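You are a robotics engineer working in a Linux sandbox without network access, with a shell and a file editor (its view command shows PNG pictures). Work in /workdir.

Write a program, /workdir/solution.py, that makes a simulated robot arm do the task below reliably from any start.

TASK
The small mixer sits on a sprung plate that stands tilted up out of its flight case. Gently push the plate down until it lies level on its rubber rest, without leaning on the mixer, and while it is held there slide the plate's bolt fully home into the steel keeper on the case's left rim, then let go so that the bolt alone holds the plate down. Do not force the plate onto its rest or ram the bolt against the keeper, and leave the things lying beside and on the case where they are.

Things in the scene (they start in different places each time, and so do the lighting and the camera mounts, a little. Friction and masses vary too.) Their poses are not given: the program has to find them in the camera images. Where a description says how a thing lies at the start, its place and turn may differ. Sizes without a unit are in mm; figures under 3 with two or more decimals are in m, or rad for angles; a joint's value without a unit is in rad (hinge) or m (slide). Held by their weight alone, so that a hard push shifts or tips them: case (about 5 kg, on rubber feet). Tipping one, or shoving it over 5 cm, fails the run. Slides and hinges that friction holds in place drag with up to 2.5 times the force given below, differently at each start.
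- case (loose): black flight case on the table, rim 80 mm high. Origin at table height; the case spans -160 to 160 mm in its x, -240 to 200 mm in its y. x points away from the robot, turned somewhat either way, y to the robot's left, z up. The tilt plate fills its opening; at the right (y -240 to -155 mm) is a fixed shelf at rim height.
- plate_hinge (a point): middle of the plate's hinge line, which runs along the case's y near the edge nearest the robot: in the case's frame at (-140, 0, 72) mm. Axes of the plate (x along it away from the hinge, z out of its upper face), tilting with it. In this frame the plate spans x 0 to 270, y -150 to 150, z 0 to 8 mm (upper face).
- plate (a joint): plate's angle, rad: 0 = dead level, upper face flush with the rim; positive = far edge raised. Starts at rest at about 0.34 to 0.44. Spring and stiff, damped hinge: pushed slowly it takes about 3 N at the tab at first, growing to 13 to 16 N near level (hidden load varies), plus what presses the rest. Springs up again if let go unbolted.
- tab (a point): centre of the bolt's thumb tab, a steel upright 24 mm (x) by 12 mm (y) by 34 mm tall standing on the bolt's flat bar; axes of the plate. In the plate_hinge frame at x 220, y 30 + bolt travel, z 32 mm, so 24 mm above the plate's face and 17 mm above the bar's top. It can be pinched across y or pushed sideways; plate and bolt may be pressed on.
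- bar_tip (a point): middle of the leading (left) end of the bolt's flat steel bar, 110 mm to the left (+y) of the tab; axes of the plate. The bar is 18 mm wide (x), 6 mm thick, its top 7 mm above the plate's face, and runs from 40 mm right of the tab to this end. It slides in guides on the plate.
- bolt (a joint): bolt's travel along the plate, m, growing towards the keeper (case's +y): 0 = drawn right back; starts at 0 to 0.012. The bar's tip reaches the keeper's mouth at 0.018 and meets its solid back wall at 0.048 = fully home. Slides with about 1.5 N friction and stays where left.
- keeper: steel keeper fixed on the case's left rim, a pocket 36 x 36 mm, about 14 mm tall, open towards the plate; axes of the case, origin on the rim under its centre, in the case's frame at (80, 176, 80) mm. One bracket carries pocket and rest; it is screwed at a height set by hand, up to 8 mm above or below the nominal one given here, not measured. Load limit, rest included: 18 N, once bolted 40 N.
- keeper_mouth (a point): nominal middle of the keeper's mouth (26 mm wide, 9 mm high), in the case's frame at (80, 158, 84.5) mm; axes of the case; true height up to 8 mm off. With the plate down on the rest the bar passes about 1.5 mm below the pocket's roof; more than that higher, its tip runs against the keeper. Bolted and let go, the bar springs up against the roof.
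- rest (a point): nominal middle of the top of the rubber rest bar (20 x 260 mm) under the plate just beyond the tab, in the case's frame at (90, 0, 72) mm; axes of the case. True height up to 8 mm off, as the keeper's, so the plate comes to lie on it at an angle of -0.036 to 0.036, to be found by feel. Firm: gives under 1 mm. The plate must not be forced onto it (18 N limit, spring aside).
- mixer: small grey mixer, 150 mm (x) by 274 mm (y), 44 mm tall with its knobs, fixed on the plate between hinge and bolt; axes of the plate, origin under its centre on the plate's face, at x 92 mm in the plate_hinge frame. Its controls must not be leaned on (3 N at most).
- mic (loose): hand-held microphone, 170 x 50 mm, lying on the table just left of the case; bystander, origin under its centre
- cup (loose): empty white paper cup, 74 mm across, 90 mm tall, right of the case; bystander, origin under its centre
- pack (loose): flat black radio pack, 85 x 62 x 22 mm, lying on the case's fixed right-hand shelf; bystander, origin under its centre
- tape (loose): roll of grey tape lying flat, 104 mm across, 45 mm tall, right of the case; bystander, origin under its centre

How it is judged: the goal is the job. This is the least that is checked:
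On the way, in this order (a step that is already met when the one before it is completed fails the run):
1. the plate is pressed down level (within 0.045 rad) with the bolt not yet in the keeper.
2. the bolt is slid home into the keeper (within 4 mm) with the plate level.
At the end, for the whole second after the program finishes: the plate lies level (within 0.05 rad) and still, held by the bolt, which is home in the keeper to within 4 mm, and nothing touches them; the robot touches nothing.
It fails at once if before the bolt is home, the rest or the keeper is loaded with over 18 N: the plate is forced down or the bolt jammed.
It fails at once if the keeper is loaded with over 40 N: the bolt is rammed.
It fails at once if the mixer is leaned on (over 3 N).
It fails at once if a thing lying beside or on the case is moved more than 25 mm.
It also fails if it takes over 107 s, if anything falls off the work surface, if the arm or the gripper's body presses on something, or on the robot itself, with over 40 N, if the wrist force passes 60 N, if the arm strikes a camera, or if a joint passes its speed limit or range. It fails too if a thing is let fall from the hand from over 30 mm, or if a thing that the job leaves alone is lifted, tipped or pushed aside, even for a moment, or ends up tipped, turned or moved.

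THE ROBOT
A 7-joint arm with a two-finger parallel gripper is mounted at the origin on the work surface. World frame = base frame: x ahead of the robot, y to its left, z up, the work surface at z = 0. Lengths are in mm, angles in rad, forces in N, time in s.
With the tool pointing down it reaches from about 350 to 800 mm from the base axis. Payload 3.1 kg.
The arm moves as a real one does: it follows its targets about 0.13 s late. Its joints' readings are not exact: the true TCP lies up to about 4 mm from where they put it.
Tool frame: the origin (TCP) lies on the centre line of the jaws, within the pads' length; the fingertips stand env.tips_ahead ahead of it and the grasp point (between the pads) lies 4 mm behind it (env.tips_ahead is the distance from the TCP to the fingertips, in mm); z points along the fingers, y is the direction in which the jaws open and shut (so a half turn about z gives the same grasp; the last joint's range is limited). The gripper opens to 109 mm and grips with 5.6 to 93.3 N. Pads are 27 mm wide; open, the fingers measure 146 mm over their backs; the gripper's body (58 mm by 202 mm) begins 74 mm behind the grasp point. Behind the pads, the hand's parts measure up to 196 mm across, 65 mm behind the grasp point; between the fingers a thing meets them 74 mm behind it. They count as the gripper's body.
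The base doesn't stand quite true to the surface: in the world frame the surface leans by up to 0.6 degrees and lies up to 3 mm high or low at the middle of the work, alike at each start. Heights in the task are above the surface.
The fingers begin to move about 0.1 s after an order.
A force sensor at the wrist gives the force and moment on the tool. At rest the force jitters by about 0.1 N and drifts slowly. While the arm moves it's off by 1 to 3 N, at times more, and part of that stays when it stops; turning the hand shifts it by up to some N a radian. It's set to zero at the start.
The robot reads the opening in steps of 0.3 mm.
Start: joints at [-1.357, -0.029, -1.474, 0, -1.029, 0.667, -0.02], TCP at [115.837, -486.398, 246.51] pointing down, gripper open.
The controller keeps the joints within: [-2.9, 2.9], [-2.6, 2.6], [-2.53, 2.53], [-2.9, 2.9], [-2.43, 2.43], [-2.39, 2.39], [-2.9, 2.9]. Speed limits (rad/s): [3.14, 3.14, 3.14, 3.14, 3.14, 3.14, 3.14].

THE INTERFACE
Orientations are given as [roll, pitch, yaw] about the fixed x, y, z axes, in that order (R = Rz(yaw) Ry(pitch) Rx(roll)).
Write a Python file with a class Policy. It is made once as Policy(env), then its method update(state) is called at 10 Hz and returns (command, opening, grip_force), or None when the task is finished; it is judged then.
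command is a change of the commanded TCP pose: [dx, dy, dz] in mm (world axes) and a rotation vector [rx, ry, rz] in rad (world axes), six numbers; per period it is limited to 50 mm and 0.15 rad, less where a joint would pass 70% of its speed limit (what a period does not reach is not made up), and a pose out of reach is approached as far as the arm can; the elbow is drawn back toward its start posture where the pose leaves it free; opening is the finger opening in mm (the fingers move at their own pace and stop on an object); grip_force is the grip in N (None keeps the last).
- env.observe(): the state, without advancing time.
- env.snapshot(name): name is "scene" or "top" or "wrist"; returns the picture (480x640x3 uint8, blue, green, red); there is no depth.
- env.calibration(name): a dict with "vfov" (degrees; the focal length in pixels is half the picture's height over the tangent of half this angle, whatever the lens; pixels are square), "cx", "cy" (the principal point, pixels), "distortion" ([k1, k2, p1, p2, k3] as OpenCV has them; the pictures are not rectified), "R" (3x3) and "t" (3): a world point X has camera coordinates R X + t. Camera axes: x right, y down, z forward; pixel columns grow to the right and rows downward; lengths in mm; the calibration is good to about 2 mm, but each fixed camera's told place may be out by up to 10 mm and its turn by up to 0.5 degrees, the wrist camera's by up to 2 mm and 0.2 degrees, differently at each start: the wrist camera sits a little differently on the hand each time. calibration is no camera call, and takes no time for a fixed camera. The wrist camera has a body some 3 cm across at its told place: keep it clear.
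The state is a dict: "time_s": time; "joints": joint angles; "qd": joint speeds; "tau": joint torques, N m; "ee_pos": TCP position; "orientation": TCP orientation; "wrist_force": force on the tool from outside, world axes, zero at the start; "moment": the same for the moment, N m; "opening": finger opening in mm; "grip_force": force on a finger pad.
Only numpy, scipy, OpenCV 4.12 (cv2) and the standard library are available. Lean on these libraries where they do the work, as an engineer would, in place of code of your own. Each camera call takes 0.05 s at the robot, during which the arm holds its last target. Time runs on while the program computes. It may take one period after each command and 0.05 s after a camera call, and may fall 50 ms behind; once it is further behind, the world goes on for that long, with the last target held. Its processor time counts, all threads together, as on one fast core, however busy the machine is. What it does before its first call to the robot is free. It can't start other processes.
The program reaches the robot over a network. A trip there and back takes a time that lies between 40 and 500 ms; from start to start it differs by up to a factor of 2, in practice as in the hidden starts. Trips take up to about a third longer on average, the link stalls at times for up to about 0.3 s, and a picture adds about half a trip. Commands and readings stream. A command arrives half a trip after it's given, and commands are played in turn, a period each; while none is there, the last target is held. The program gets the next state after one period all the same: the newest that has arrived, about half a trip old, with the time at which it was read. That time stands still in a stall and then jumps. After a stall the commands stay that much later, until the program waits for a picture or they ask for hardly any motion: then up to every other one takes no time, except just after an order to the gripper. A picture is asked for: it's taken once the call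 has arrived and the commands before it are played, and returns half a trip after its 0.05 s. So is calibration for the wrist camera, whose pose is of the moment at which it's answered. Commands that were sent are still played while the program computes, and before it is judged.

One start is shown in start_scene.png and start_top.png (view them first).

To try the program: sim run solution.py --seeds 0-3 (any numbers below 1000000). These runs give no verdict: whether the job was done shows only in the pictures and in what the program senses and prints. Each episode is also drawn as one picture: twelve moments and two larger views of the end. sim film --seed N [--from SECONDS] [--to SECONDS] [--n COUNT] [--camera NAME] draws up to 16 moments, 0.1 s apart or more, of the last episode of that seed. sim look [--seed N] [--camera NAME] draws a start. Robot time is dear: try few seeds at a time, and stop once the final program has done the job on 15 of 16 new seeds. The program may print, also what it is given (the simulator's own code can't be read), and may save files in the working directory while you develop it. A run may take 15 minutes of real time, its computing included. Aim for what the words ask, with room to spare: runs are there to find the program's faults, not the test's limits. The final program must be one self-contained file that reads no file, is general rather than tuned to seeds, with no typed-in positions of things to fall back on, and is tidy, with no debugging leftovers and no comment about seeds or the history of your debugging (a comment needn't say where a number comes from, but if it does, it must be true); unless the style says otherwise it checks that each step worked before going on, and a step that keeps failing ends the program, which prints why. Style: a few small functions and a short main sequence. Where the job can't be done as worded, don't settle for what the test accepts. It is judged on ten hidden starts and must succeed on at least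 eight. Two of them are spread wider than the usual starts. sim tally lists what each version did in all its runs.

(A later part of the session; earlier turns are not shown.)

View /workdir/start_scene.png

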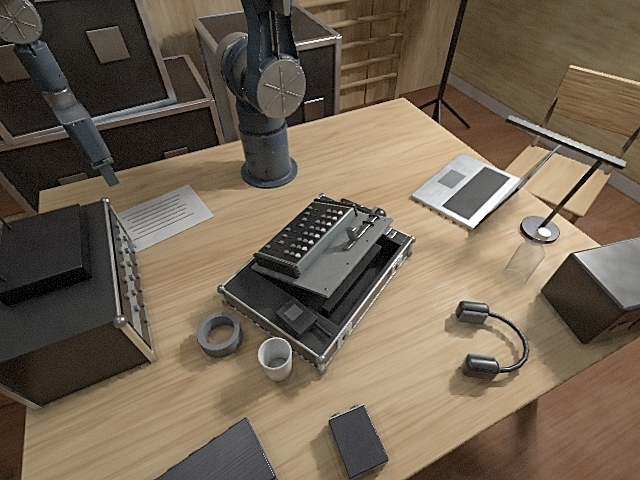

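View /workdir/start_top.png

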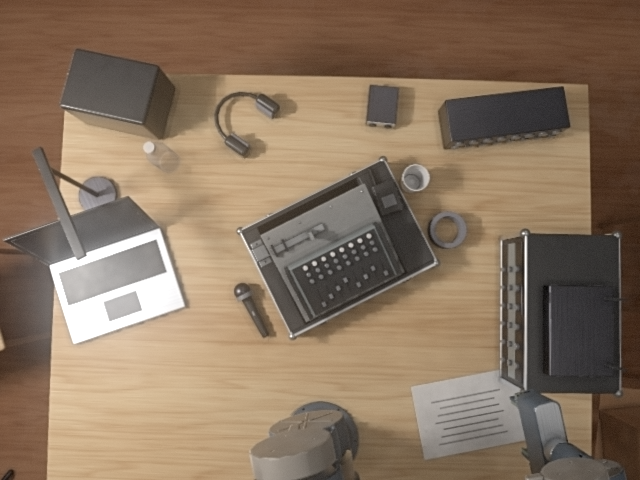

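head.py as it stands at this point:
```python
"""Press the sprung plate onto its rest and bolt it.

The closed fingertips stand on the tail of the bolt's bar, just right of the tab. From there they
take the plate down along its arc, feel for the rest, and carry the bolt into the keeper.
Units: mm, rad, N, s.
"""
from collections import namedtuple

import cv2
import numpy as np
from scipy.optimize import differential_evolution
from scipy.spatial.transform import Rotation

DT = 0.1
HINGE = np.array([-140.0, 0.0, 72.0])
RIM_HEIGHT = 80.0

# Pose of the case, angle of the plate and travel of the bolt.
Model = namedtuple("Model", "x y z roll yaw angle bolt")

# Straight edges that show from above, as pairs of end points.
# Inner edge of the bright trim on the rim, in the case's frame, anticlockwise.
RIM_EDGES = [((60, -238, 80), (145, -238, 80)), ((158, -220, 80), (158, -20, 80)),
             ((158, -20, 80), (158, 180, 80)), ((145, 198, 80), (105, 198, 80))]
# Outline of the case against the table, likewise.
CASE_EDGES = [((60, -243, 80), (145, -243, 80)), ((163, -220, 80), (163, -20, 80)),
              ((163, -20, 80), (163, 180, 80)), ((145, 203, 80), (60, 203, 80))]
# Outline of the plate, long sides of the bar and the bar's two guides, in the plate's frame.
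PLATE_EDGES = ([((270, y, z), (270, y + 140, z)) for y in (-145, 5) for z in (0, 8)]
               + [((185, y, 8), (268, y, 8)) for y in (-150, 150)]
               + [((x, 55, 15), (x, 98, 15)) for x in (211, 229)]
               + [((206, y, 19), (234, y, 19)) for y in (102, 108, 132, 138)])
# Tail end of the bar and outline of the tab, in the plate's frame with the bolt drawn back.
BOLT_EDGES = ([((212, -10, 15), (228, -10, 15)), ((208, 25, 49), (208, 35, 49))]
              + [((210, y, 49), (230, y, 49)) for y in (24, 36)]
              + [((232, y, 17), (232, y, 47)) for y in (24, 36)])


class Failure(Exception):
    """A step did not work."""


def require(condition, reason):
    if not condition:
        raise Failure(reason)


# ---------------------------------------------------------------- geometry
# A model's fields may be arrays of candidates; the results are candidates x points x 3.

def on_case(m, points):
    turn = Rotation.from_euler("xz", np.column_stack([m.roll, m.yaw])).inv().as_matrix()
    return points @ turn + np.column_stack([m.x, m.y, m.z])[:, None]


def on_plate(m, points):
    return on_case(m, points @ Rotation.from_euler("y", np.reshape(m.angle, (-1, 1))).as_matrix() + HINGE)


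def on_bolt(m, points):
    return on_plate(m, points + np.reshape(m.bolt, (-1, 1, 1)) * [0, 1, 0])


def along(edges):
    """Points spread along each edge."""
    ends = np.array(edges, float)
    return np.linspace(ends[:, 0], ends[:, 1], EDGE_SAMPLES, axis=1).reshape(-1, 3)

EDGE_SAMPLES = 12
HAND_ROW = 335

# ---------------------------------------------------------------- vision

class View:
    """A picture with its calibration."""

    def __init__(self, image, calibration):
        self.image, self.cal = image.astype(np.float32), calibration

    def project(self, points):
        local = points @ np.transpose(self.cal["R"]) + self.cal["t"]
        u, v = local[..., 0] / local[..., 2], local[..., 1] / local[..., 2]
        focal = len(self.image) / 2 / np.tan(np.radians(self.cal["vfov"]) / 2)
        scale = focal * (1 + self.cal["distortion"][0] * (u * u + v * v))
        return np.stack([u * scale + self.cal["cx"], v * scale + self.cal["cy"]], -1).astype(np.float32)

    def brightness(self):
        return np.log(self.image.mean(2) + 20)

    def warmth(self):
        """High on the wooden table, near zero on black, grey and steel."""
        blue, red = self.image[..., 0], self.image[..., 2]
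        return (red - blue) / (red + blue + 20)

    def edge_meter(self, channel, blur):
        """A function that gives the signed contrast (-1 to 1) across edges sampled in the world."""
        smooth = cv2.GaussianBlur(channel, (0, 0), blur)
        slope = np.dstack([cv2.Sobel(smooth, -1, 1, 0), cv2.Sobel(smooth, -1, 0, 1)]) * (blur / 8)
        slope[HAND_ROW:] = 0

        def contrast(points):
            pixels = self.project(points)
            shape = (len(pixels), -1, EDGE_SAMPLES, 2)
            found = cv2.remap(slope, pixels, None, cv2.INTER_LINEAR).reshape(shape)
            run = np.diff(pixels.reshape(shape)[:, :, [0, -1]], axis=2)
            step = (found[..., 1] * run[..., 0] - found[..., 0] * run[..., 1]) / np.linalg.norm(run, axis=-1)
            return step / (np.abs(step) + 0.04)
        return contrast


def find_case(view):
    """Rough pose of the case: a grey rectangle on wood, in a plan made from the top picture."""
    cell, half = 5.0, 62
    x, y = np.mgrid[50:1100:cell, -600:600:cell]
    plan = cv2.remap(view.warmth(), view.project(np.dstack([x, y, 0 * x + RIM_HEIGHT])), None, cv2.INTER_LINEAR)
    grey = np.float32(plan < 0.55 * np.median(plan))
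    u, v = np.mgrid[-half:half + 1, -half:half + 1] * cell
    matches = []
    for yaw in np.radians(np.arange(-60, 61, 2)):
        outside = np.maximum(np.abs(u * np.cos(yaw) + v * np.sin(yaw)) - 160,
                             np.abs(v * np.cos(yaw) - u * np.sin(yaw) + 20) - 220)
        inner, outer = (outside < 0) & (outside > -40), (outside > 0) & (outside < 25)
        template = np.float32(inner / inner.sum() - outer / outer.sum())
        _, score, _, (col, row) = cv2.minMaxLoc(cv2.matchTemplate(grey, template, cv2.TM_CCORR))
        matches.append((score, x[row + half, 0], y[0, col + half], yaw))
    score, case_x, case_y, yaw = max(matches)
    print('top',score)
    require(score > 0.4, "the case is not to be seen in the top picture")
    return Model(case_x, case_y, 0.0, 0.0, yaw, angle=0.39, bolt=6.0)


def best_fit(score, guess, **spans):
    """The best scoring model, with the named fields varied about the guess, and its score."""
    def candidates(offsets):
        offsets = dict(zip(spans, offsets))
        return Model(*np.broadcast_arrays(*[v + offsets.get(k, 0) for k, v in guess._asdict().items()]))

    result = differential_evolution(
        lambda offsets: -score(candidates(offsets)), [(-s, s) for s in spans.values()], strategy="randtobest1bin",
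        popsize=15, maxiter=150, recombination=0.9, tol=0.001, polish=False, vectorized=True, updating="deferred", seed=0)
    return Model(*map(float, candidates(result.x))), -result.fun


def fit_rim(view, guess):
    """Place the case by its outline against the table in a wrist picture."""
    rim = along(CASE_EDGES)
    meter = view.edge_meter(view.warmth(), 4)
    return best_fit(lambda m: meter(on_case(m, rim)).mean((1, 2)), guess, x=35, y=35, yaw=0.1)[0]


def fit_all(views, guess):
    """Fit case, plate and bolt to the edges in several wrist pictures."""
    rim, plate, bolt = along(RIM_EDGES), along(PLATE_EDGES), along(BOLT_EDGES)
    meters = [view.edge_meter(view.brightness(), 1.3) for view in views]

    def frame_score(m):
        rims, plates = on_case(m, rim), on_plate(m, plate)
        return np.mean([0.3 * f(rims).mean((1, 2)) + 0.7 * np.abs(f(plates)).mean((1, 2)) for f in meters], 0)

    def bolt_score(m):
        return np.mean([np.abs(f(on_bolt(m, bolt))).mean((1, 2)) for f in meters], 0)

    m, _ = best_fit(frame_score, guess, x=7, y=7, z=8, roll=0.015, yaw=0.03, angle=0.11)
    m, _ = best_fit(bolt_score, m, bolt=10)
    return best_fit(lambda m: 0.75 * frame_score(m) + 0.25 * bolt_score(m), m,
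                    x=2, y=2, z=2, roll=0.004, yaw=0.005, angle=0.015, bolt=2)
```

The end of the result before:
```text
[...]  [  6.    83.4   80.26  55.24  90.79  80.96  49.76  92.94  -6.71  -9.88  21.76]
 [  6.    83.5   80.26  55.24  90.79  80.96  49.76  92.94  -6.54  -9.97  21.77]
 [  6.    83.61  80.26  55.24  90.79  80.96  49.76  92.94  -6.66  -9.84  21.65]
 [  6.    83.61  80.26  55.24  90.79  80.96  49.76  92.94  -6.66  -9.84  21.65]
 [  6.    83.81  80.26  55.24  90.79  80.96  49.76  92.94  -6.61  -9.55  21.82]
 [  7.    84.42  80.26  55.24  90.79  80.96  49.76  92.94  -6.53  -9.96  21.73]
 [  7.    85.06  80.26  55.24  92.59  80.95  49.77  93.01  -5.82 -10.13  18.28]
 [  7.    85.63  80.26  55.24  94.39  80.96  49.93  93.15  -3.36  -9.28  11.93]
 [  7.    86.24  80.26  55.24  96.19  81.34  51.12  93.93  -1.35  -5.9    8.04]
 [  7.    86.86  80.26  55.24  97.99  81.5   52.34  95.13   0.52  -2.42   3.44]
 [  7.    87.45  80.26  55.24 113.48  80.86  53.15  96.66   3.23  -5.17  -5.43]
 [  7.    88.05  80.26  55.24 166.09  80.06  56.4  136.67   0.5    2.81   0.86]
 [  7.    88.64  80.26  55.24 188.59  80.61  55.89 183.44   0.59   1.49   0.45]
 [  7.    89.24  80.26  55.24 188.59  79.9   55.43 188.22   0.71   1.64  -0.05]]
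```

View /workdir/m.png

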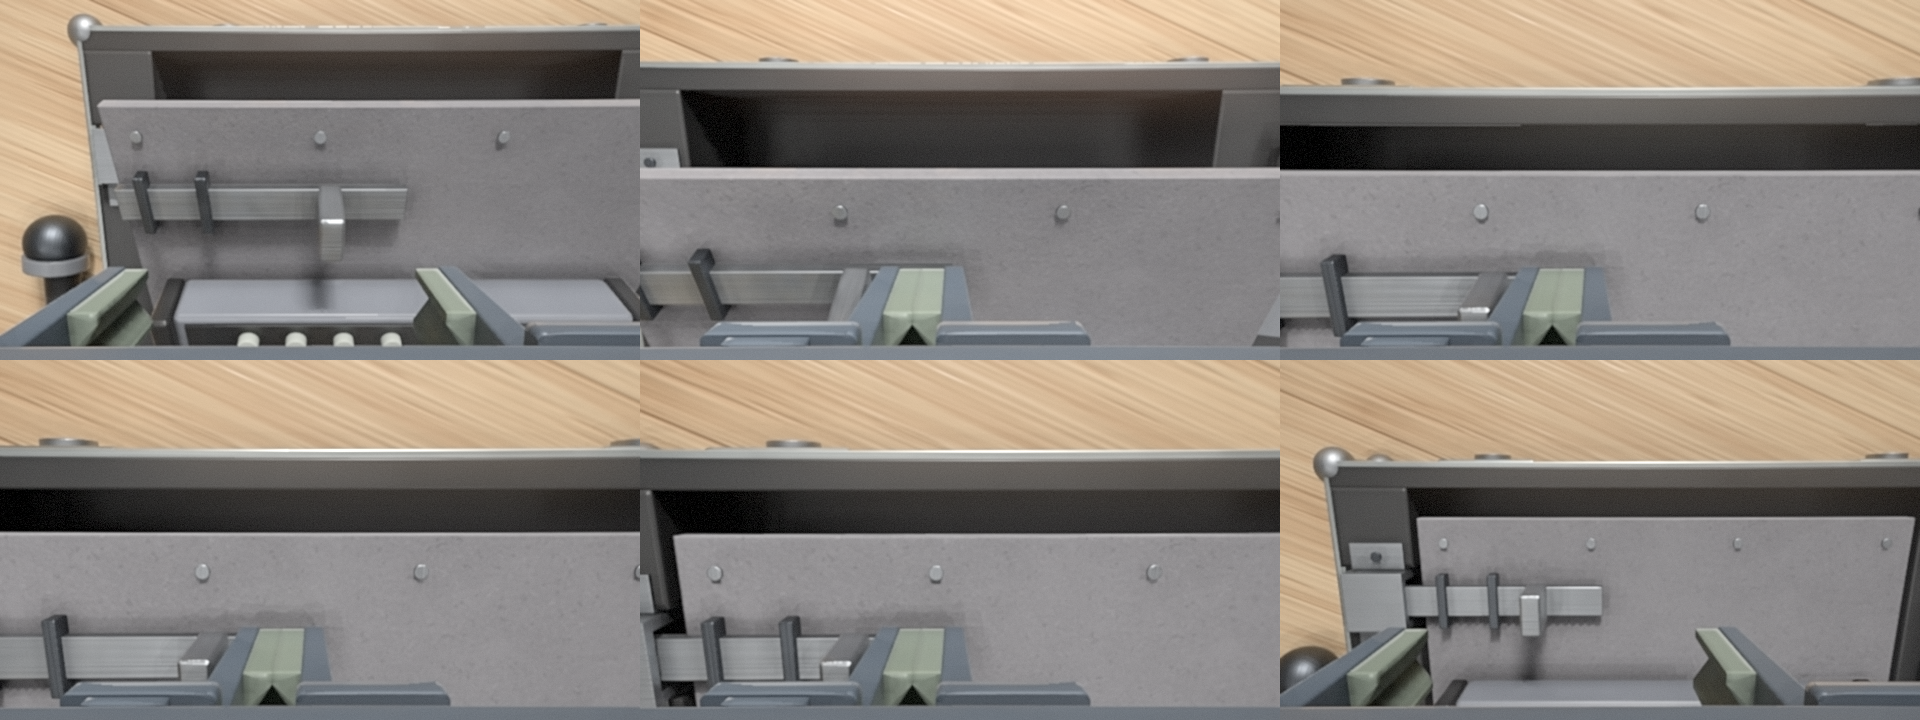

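```bash
cd /workdir; python3 - <<'E'
s=open('head.py').read()
s=s.replace('''
EDGE_SAMPLES = 12
HAND_ROW = 335
''','\n')
s=s.replace("    print('top',score)\n","")
s=s.replace('''DT = 0.1
HINGE = np.array([-140.0, 0.0, 72.0])
RIM_HEIGHT = 80.0
''','''DT = 0.1
UP = np.array([0.0, 0.0, 1.0])
OPEN, SHUT, GRIP = 109.0, 0.0, 40.0

HINGE = np.array([-140.0, 0.0, 72.0])           # in the case's frame
RIM_HEIGHT = 80.0
PRESS_POINT = np.array([229.0, -2.0, 15.0])     # far upper edge of the bar's tail, bolt drawn back
BAR_HALF_WIDTH = 9.0
BOLT_AT_MOUTH, BOLT_HOME = 18.0, 48.0
REST_SEARCH = 0.065                             # the rest is felt for between plus and minus this angle
HIGH_VIEW, CLOSE_VIEW, END_VIEW = (60, 40, 330), (30, 60, 245), (70, 70, 200)   # TCP in the case's frame

PRESS_SPEED, FEEL_SPEED, SLIDE_SPEED, CREEP_SPEED = 9.0, 1.0, 4.0, 1.8
PRESS_LIMIT = 24.0                              # most downward force, spring included
REST_LOAD = 3.0                                 # force on the rest, over and above the spring's
STOP_FORCE = 8.0                                # sideways force that means the bolt is stopped
TRIES = 3

EDGE_SAMPLES = 12
HAND_ROW = 335                                  # the hand fills the wrist picture below this row
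''')
s=s.replace('''    def frame_score(m):
        rims, plates = on_case(m, rim), on_plate(m, plate)
        return np.mean([0.3 * f(rims).mean((1, 2)) + 0.7 * np.abs(f(plates)).mean((1, 2)) for f in meters], 0)
''','''    def frame_score(m):
        rims, plates = on_case(m, rim), on_plate(m, plate)
        return np.mean([0.3 * f(rims).mean((1, 2)) + 0.7 * np.abs(f(plates)).mean((1, 2)) for f in meters], 0)
''').replace('"""Fit case, plate and bolt to the edges in several wrist pictures."""','"""Fit case, plate and bolt to the edges in wrist pictures; returns the model and its score."""')
s+='''

# ---------------------------------------------------------------- arm

class Arm:
    """Keeps the commanded pose and the newest state. Its motions are generators of commands."""

    def __init__(self, env):
        self.env, self.opening, self.force_zero = env, OPEN, np.zeros(3)
        self.sync()

    def sync(self):
        """Take the pose of the freely resting arm as the commanded one."""
        self.state = self.env.observe()
        self.target, self.turn = self.position, Rotation.from_euler("xyz", self.state["orientation"])

    @property
    def position(self):
        return np.array(self.state["ee_pos"])

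    @property
    def force(self):
        return self.state["wrist_force"] - self.force_zero

    def look(self, camera):
        return View(self.env.snapshot(camera), self.env.calibration(camera))

    def step(self, target, spin=(0, 0, 0)):
        command = np.r_[target - self.target, spin]
        self.target, self.turn = target, Rotation.from_rotvec(spin) * self.turn
        return command, self.opening, GRIP

    def wait(self, seconds):
        for _ in range(round(seconds / DT)):
            yield self.step(self.target)

    def move(self, target, seconds, turn=None):
        shift = target - self.target
        spin = np.zeros(3) if turn is None else (turn * self.turn.inv()).as_rotvec()
        for share in np.diff(-np.cos(np.linspace(0, np.pi, round(seconds / DT) + 1)) / 2):
            yield self.step(self.target + share * shift, share * spin)


def press_pose(arm, m):
    """TCP position that centres the upright fingertips on the bar's tail."""
    ahead = np.array([np.cos(m.yaw), np.sin(m.yaw), 0])
    return on_bolt(m, PRESS_POINT[None])[0, 0] - BAR_HALF_WIDTH * ahead + arm.env.tips_ahead * UP


def bolt_axis(m):
    return np.array([-np.sin(m.yaw), np.cos(m.yaw), 0])


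def felt_travel(arm, m):
    """The bolt's travel going by the measured TCP, which trails the commanded one under load."""
    return m.bolt + (arm.position - press_pose(arm, m)) @ bolt_axis(m)


def raised(m, height):
    """The model with the plate turned so that the press point is this much higher."""
    return m._replace(angle=m.angle + height / PRESS_POINT[0])


# ---------------------------------------------------------------- steps

def look_from(arm, m, place, seconds):
    """Take a wrist picture from a place in the case's frame, with the jaws along the bolt."""
    down = Rotation.from_euler("xyz", [np.pi, 0, np.pi + m.yaw])
    yield from arm.move(on_case(m, np.array([place]))[0, 0], seconds, down)
    yield from arm.wait(0.6)
    view = arm.look("wrist")
    arm.sync()
    return view


def survey(arm):
    """Find the case from above, then measure case, plate and bolt with the wrist camera."""
    rough = find_case(arm.look("top"))
    yield from arm.move(arm.target + 110 * UP, 1.0)
    for _ in range(TRIES):
        high = yield from look_from(arm, rough, HIGH_VIEW, 3.0)
        rough = fit_rim(high, rough)
        close = yield from look_from(arm, rough, CLOSE_VIEW, 1.0)
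        m, score = fit_all([high, close], rough)
        if score > 0.45 and -3 < m.bolt < BOLT_AT_MOUTH:
            return m
    raise Failure("the plate and its bolt could not be made out in the wrist pictures")


def press_down(arm, m):
    """Set the shut fingers on the bar and follow the plate's arc to just above the highest rest."""
    arm.opening = SHUT
    yield from arm.move(press_pose(arm, m) + 55 * UP, 1.3)
    yield from arm.wait(0.8)
    arm.force_zero = np.array(arm.state["wrist_force"])
    yield from arm.move(press_pose(arm, m) + 6 * UP, 1.5)
    yield from arm.wait(0.6)
    require(arm.state["opening"] < 3, "the fingers did not shut")
    require(arm.force[2] < 4, "the fingers met something above the bar")
    while m.angle > REST_SEARCH:
        require(arm.force[2] < PRESS_LIMIT, "the plate is blocked on its way down")
        m = raised(m, -PRESS_SPEED * DT)
        yield arm.step(press_pose(arm, m))
    yield from arm.wait(1.0)
    require(arm.force[2] > 6, "the plate's spring is not felt under the fingers")
    return m


def feel_for_rest(arm, m):
    """Creep down until the force breaks away from the spring's; returns the model and that force."""
    forces = [arm.force[2]] * 30
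    while m.angle > -REST_SEARCH and forces[-1] < PRESS_LIMIT:
        m = raised(m, -FEEL_SPEED * DT)
        yield arm.step(press_pose(arm, m))
        forces.append(arm.force[2])
        spring = np.median(forces[-25:-15])
        if min(forces[-2:]) > spring + REST_LOAD:
            return m, spring
    raise Failure("the rest was not felt")


def slide_until_stopped(arm, m, spring):
    """Carry the bolt to the left, with the plate held lightly on the rest, until it meets a stop."""
    rest_height = arm.position[2]
    while -arm.force @ bolt_axis(m) < STOP_FORCE:
        require(m.bolt < BOLT_HOME + 18, "the bolt met no stop")
        in_the_clear = m.bolt < BOLT_AT_MOUTH - 4 or BOLT_AT_MOUTH + 3 < felt_travel(arm, m) and m.bolt < BOLT_HOME - 3
        ease = np.clip(0.012 * (arm.force[2] - spring - REST_LOAD), -0.1, 0.1)
        if arm.position[2] > rest_height + 0.5:     # a drifting force reading must not lift the plate
            ease = min(ease, 0)
        m = raised(m, ease)._replace(bolt=m.bolt + (SLIDE_SPEED if in_the_clear else CREEP_SPEED) * DT)
        yield arm.step(press_pose(arm, m))
    return m._replace(bolt=felt_travel(arm, m))


def shoot_bolt(arm, m):
    """Seat the plate and slide the bolt home; if it stops short, draw it back and seat the plate anew."""
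    for _ in range(TRIES):
        m, spring = yield from feel_for_rest(arm, m)
        m = raised(m, 0.8)      # take back what the arm ran on while the readings were under way
        yield from arm.move(press_pose(arm, m), 0.3)
        m = yield from slide_until_stopped(arm, m, spring)
        if m.bolt > BOLT_HOME - 3:
            return m
        print(f"The bolt stopped short, at {m.bolt:.1f} mm.")
        m = m._replace(bolt=BOLT_AT_MOUTH - 8)
        yield from arm.move(press_pose(arm, m), 1.5)
        m = raised(m, 3)
        yield from arm.move(press_pose(arm, m), 0.5)
        yield from arm.wait(1.0)
    raise Failure("the bolt keeps stopping short of home")


def let_go(arm, m):
    """Take the sideways load off, hand the spring's load over to the bolt, and rise clear of the tab."""
    yield from arm.move(press_pose(arm, m), 0.8)
    yield from arm.move(arm.target + 10 * UP, 2.0)
    yield from arm.move(arm.target + 60 * UP, 0.8)
    arm.opening = OPEN


def confirm(arm, m):
    """See that the bolt alone holds the plate down."""
    view = yield from look_from(arm, m, END_VIEW, 1.0)
    seen, score = fit_all([view], m._replace(angle=0.0, bolt=BOLT_HOME - 4))
    result = f"plate at {seen.angle:.3f} rad, bolt at {seen.bolt:.1f} mm"
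    require(score > 0.4, "the plate is not seen lying in the case")
    require(abs(seen.angle) < 0.06 and seen.bolt > BOLT_HOME - 4, f"not bolted level: {result}")
    print(f"Bolted: {result}.")


def job(arm):
    try:
        m = yield from survey(arm)
        m = yield from press_down(arm, m)
        m = yield from shoot_bolt(arm, m)
        yield from let_go(arm, m)
        yield from confirm(arm, m)
    except Failure as failure:
        print(f"Stopped: {failure}.")
        if arm.opening == SHUT:
            yield from arm.move(arm.position, 0.5)
            yield from arm.move(arm.target + 140 * UP, 5.0)


class Policy:
    def __init__(self, env):
        self.arm = Arm(env)
        self.commands = job(self.arm)

    def update(self, state):
        self.arm.state = state
        return next(self.commands, None)
'''
s=s.replace('''    arm.opening = SHUT
    yield from arm.move(press_pose(arm, m) + 55 * UP, 1.3)''','''    arm.opening = SHUT
    m = raised(m, 6)
    yield from arm.move(press_pose(arm, m) + 50 * UP, 1.3)''').replace("press_pose(arm, m) + 6 * UP, 1.5","press_pose(arm, m), 1.5")
open('solution.py','w').write(s)
E
cat > dbg_tail.py <<'E'

import pickle
_D=[];_L=[];_M=[];_ph=[0]
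def _look(self,c):
    a=(self.env.snapshot(c),self.env.calibration(c)); _D.append(a); return View(*a)
Arm.look=_look
_fa=fit_all
def fit_all(v,g):
    r=_fa(v,g); _M.append(r[0]); print('fit',np.round(r[0],3).tolist(),round(r[1],3),'d',np.round(np.array(r[0])-g,3)[[0,1,2,4]].tolist()); return r
def _w(f,k):
    def g(*a):
        _ph[0]=k; r=yield from f(*a)
        if k==3: print('rest',round(r[0].angle,4),'spring',round(r[1],1)); _ph.append(r[1])
        if k==5: print('stop',round(r.bolt,1))
        return r
    return g
press_down=_w(press_down,1);feel_for_rest=_w(feel_for_rest,3);slide_until_stopped=_w(slide_until_stopped,5);let_go=_w(let_go,6);confirm=_w(confirm,7)
_P=Policy
class Policy(_P):
    def update(s,st):
        _L.append(np.r_[_ph[0],st['time_s'],s.arm.target,st['ee_pos'],st['wrist_force']-s.arm.force_zero])
        r=_P.update(s,st)
        if r is None:
            L=np.array(_L); m=_M[0]; fn='d/r_%d_%d.pkl'%(m.x,m.y); pickle.dump((_D,L,tuple(m),[tuple(x) for x in _M]),open(fn,'wb')); print(fn)
            F=Rotation.from_euler('z',-m.yaw).apply(L[:,8:11])
            for k in (0,1,3,5,6):
                i=L[:,0]==k
                if i.any(): print(k,'t %.1f'%L[i,1][-1],'min',F[i].min(0).round(1),'max',F[i].max(0).round(1))
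            i=np.where(L[:,0]==1)[0][70:80]; print('lag %.2f'%np.mean((L[i,7]-L[i,4])/9))
        return r
E
cat solution.py dbg_tail.py > dbg.py; sim run dbg.py --seeds 2-5
```

```text
seed 2: ran (59.78 s, 0.39 s of it while the program computed)
  peaks (forces smoothed over 0.04 s; joint_speed as a share of its limit): {'wrist_N': 23.44, 'joint_speed': 0.25}
  printed:
    fit [567.448, -66.352, -0.964, 0.006, -0.022, 0.4, 3.399] 0.634 d [0.37, -0.876, -0.964, 0.0]
    rest 0.0025 spring 14.3
    stop 48.8
    fit [568.018, -65.93, -2.661, 0.018, -0.024, 0.034, 49.284] 0.608 d [0.57, 0.422, -1.697, -0.002]
    Bolted: plate at 0.034 rad, bolt at 49.3 mm.
    d/r_567_-66.pkl
    0 t 7.0 min [-3.  -2.3 -2.9] max [3.  2.3 2. ]
    1 t 22.0 min [-8.5 -2.  -1. ] max [ 0.8  1.4 12.8]
    3 t 36.5 min [-9.7 -2.  12.1] max [-7.9 -1.2 18.8]
    5 t 52.6 min [-10.9  -8.3  16.6] max [-9.2 -1.2 21.3]
    6 t 56.2 min [-9.9 -9.5 -0.8] max [ 1.8  0.6 17.4]
    lag 0.26
seed 3: ran (66.23 s, 0.37 s of it while the program computed)
  peaks (forces smoothed over 0.04 s; joint_speed as a share of its limit): {'wrist_N': 22.99, 'joint_speed': 0.28}
  printed:
    fit [518.13, 1.026, 2.388, 0.016, 0.151, 0.343, 7.333] 0.648 d [0.29, -0.604, 2.388, 0.002]
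    rest -0.034 spring 15.7
    stop 48.4
    fit [518.54, 1.176, 1.951, 0.023, 0.149, 0.001, 49.19] 0.632 d [0.41, 0.15, -0.437, -0.003]
    Bolted: plate at 0.001 rad, bolt at 49.2 mm.
    d/r_518_1.pkl
    0 t 7.2 min [-3.  -2.3 -2.8] max [3.2 2.2 2.5]
    1 t 20.9 min [-3.4 -2.5 -0.7] max [ 0.9  0.9 12.6]
    3 t 43.3 min [-4.5 -2.1 12.1] max [-2.7 -1.2 20.6]
    5 t 58.9 min [-5.6 -8.1 17.9] max [-3.7 -1.5 22.4]
    6 t 62.5 min [-4.6 -9.5 -1. ] max [ 0.7  0.6 18.5]
    lag 0.52
seed 4: ran (63.64 s, 0.38 s of it while the program computed)
  peaks (forces smoothed over 0.04 s; joint_speed as a share of its limit): {'wrist_N': 23.2, 'joint_speed': 0.25}
  printed:
    fit [593.143, -58.256, -2.252, 0.011, -0.25, 0.399, 11.217] 0.631 d [0.53, -1.129, -2.252, 0.002]
    rest -0.018 spring 14.8
    stop 48.9
    fit [593.774, -58.048, -2.161, 0.025, -0.253, 0.003, 49.616] 0.631 d [0.631, 0.208, 0.091, -0.002]
    Bolted: plate at 0.003 rad, bolt at 49.6 mm.
    d/r_593_-58.pkl
    0 t 7.0 min [-1.7 -2.  -2.5] max [2.5 4.5 2.3]
    1 t 21.9 min [-9.6 -2.8 -1.1] max [ 1.5  1.1 12. ]
    3 t 40.8 min [-11.   -2.8  11.7] max [-9.  -1.9 19.6]
    5 t 56.6 min [-11.1  -9.   17. ] max [-9.8 -2.  19.8]
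    6 t 60.2 min [-10.7  -9.9  -1.6] max [ 0.7  0.8 19.3]
    lag 0.21
seed 5: ran (67.56 s, 0.39 s of it while the program computed)
  peaks (forces smoothed over 0.04 s; joint_speed as a share of its limit): {'wrist_N': 23.84, 'joint_speed': 0.29}
  printed:
    fit [586.34, 13.886, 0.878, 0.009, 0.115, 0.336, 6.28] 0.649 d [0.858, -0.706, 0.878, 0.003]
    rest -0.0348 spring 15.8
    stop 48.8
    fit [587.027, 14.747, -1.197, 0.023, 0.114, 0.003, 47.843] 0.651 d [0.687, 0.861, -2.075, -0.001]
    Bolted: plate at 0.003 rad, bolt at 47.8 mm.
    d/r_586_13.pkl
    0 t 7.2 min [-4.  -2.8 -2.3] max [2.3 1.4 3.9]
    1 t 20.7 min [-5.3 -1.4 -1.1] max [ 1.   1.6 12.6]
    3 t 43.6 min [-6.8 -0.4 12. ] max [-4.8  0.7 20.6]
    5 t 60.4 min [-8.2 -8.3 18.1] max [-6.5  0.2 22.5]
    6 t 64.0 min [-7.2 -9.6 -2.2] max [ 0.7  0.8 18.8]
    lag 0.40
seed 2 drawn, picture: /workdir/pics/film_9_2.png
seed 3 drawn, picture: /workdir/pics/film_9_3.png
seed 4 drawn, picture: /workdir/pics/film_9_4.png
seed 5 drawn, picture: /workdir/pics/film_9_5.png
4 run
```

View /workdir/pics/film_9_2.png

```bash
cd /workdir; cat > ov.py <<'E'
import sys,pickle,solution
from solution import *
def draw(v,m,k=1.5):
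    im=cv2.resize(v.image.astype(np.uint8),None,fx=k,fy=k,interpolation=cv2.INTER_CUBIC)
    P=np.concatenate([on_case(m,along(RIM_EDGES)),on_plate(m,along(PLATE_EDGES)),on_bolt(m,along(BOLT_EDGES))],1)[0]
    for p in v.project(P): cv2.circle(im,tuple(np.round((p+.5)*k-.5).astype(int).tolist()),1,(0,0,255),-1)
    return im[:int(340*k)]
I=[]
for f in sys.argv[1:]:
    D,L,m,M=pickle.load(open(f,'rb')); I.append(draw(View(*D[-1]),Model(*M[-1])))
cv2.imwrite('m.png',np.vstack([np.hstack(I[k:k+2]) for k in range(0,len(I),2)]))
E
python3 ov.py d/r_*; python3 - <<'E'
import pickle,numpy as np
from scipy.spatial.transform import Rotation
np.set_printoptions(precision=2,suppress=True,linewidth=200,threshold=100000)
D,L,m,M=pickle.load(open('d/r_593_-58.pkl','rb')); R=Rotation.from_euler('z',-m[4])
A=np.c_[L[:,:2],R.apply(L[:,2:5]-m[:3]),R.apply(L[:,5:8]-m[:3]),R.apply(L[:,8:11])]
print(A[A[:,0]==1][36::5]);print(A[A[:,0]==5][::12]);print(A[A[:,0]==6][::2])
E
```

View /workdir/m.png

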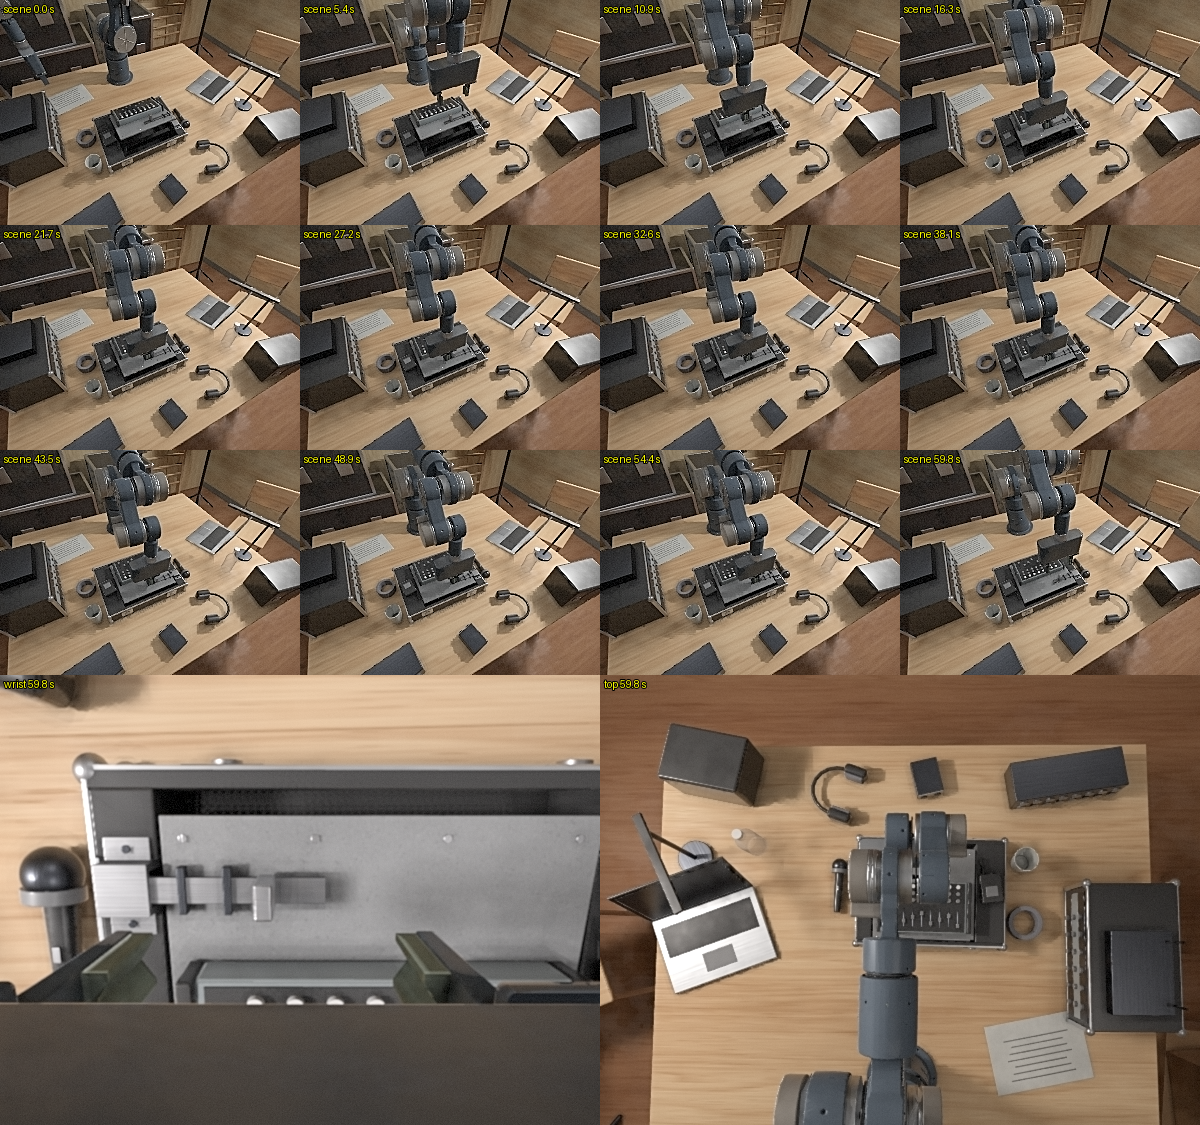

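```text
[[  1.    11.19  53.46   7.24 188.14  53.32   7.33 189.15  -0.1   -0.28  -0.51]
 [  1.    11.69  53.46   7.24 188.14  53.83   7.39 187.88  -0.26   0.14  -0.2 ]
 [  1.    12.18  55.55   7.29 184.14  53.55   7.44 185.16  -0.07   0.23   0.15]
 [  1.    12.69  57.55   7.33 180.1   55.84   7.4  181.86  -2.45  -0.01   3.62]
 [  1.    13.19  59.48   7.38 176.02  57.98   7.42 177.57  -4.1   -0.72   3.39]
 [  1.    13.67  61.32   7.42 171.91  60.02   7.5  173.74  -4.7   -0.64   4.22]
 [  1.    14.19  63.09   7.47 167.76  61.94   7.52 169.44  -4.85  -1.12   4.37]
 [  1.    14.69  64.77   7.51 163.57  63.58   7.51 165.33  -5.59  -1.31   4.58]
 [  1.    15.19  66.37   7.56 159.36  65.15   7.51 161.19  -5.29  -1.77   4.91]
 [  1.    15.69  67.88   7.6  155.11  66.64   7.5  157.02  -6.22  -1.89   6.18]
 [  1.    16.18  69.32   7.65 150.83  68.     7.5  152.96  -6.37  -2.05   6.41]
 [  1.    16.69  70.66   7.7  146.53  69.36   7.5  148.67  -5.91  -2.32   7.05]
 [  1.    17.18  71.93   7.75 142.2   70.58   7.49 144.52  -6.64  -1.98   7.63]
 [  1.    17.69  73.1    7.79 137.85  71.76   7.52 140.28  -6.46  -2.13   8.06]
 [  1.    18.18  74.2    7.84 133.47  72.81   7.59 136.24  -7.29  -2.72   8.58]
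 [  1.    18.69  75.2    7.89 129.08  73.8    7.66 132.13  -8.39  -2.39   9.16]
 [  1.    19.19  76.12   7.94 124.66  74.72   7.72 127.93  -8.49  -2.27   9.5 ]
 [  1.    19.69  76.95   7.99 120.23  75.56   7.77 123.6   -8.6   -2.74  10.33]
 [  1.    20.18  77.7    8.04 115.78  76.31   7.82 119.33  -8.59  -2.34  11.23]
 [  1.    20.69  78.36   8.08 111.32  77.     7.88 114.92  -8.91  -2.48  11.57]
 [  1.    21.18  78.59   8.1  109.54  77.55   7.93 110.86  -9.32  -2.02  11.96]
 [  1.    21.69  78.59   8.1  109.54  77.57   7.93 110.74  -9.56  -2.36  11.93]]
[[  5.    40.89  80.19   8.7   91.8   79.26   8.22  93.89 -11.13  -2.28  19.43]
 [  5.    42.08  80.18  12.18  92.08  79.24  10.19  93.89 -10.58  -2.45  19.31]
 [  5.    43.28  80.17  14.33  92.28  79.25  12.36  93.91 -10.49  -2.77  18.31]
 [  5.    44.49  80.17  16.49  92.37  79.25  14.53  93.91 -10.52  -2.36  18.15]
 [  5.    45.67  80.17  18.65  92.42  79.25  16.66  93.91 -10.58  -2.81  17.99]
 [  5.    46.88  80.17  21.69  92.45  79.25  18.98  93.91 -10.43  -2.29  17.59]
 [  5.    48.09  80.17  26.49  92.48  79.26  23.88  93.91 -10.55  -2.44  17.79]
 [  5.    49.29  80.17  31.29  92.5   79.27  28.69  93.91 -10.38  -2.45  17.65]
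 [  5.    50.49  80.17  36.09  92.51  79.28  33.51  93.9  -10.19  -2.54  17.51]
 [  5.    51.69  80.17  40.89  92.51  79.29  38.32  93.9  -10.34  -2.3   17.01]
 [  5.    52.89  80.18  43.71  92.5   79.3   41.82  93.89 -10.09  -2.58  17.69]
 [  5.    54.09  80.18  45.87  92.51  79.31  43.99  93.89 -10.53  -2.57  17.58]
 [  5.    55.28  80.18  48.03  92.5   79.3   45.81  93.89 -10.43  -3.62  17.62]
 [  5.    56.3   80.18  50.19  92.54  79.29  45.93  93.91 -10.21  -7.71  18.  ]]
[[  6.    56.69  80.18  50.21  92.54  79.28  45.97  93.91  -9.97  -9.31  17.99]
 [  6.    56.88  80.18  49.01  92.53  79.28  45.98  93.92  -9.87  -9.86  18.26]
 [  6.    57.09  80.18  47.32  92.51  79.28  45.99  93.92 -10.11  -9.8   18.2 ]
 [  6.    57.28  80.18  46.13  92.5   79.31  45.92  93.9  -10.44  -6.58  18.12]
 [  6.    57.49  80.18  45.96  92.56  79.34  45.83  93.87 -10.56  -2.48  19.32]
 [  6.    57.68  80.18  45.96  93.04  79.33  45.81  93.87 -10.42  -1.3   18.84]
 [  6.    57.89  80.18  45.96  93.96  79.33  45.81  93.89 -10.28  -1.65  17.87]
 [  6.    58.09  80.18  45.96  95.23  79.33  45.81  93.93  -9.88  -1.61  15.56]
 [  6.    58.29  80.18  45.96  96.72  79.32  45.81  94.    -9.32  -1.42  12.39]
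 [  6.    58.48  80.18  45.96  98.28  79.29  45.81  94.17  -8.1   -1.07   8.48]
 [  6.    58.67  80.18  45.96  99.77  79.21  45.81  95.46  -8.12  -0.79   8.04]
 [  6.    58.88  80.18  45.96 101.03  82.21  46.22  96.65   0.45   0.4   -0.07]
 [  6.    59.09  80.18  45.96 101.95  81.84  46.24  99.89   0.05   0.06  -0.45]
 [  6.    59.29  80.18  45.96 102.44  80.77  46.08 101.18  -0.14   0.17  -0.42]
 [  6.    59.49  80.18  45.96 104.78  80.41  46.04 101.92  -0.2    0.21  -0.12]
 [  6.    59.67  80.18  45.96 121.02  80.    45.98 102.28   0.27   0.76  -0.55]
 [  6.    59.88  80.18  45.96 143.98  79.31  45.89 111.53  -0.12  -1.18  -1.17]
 [  6.    60.09  80.18  45.96 160.21  80.89  46.17 136.35   0.72  -0.21  -1.57]]
```

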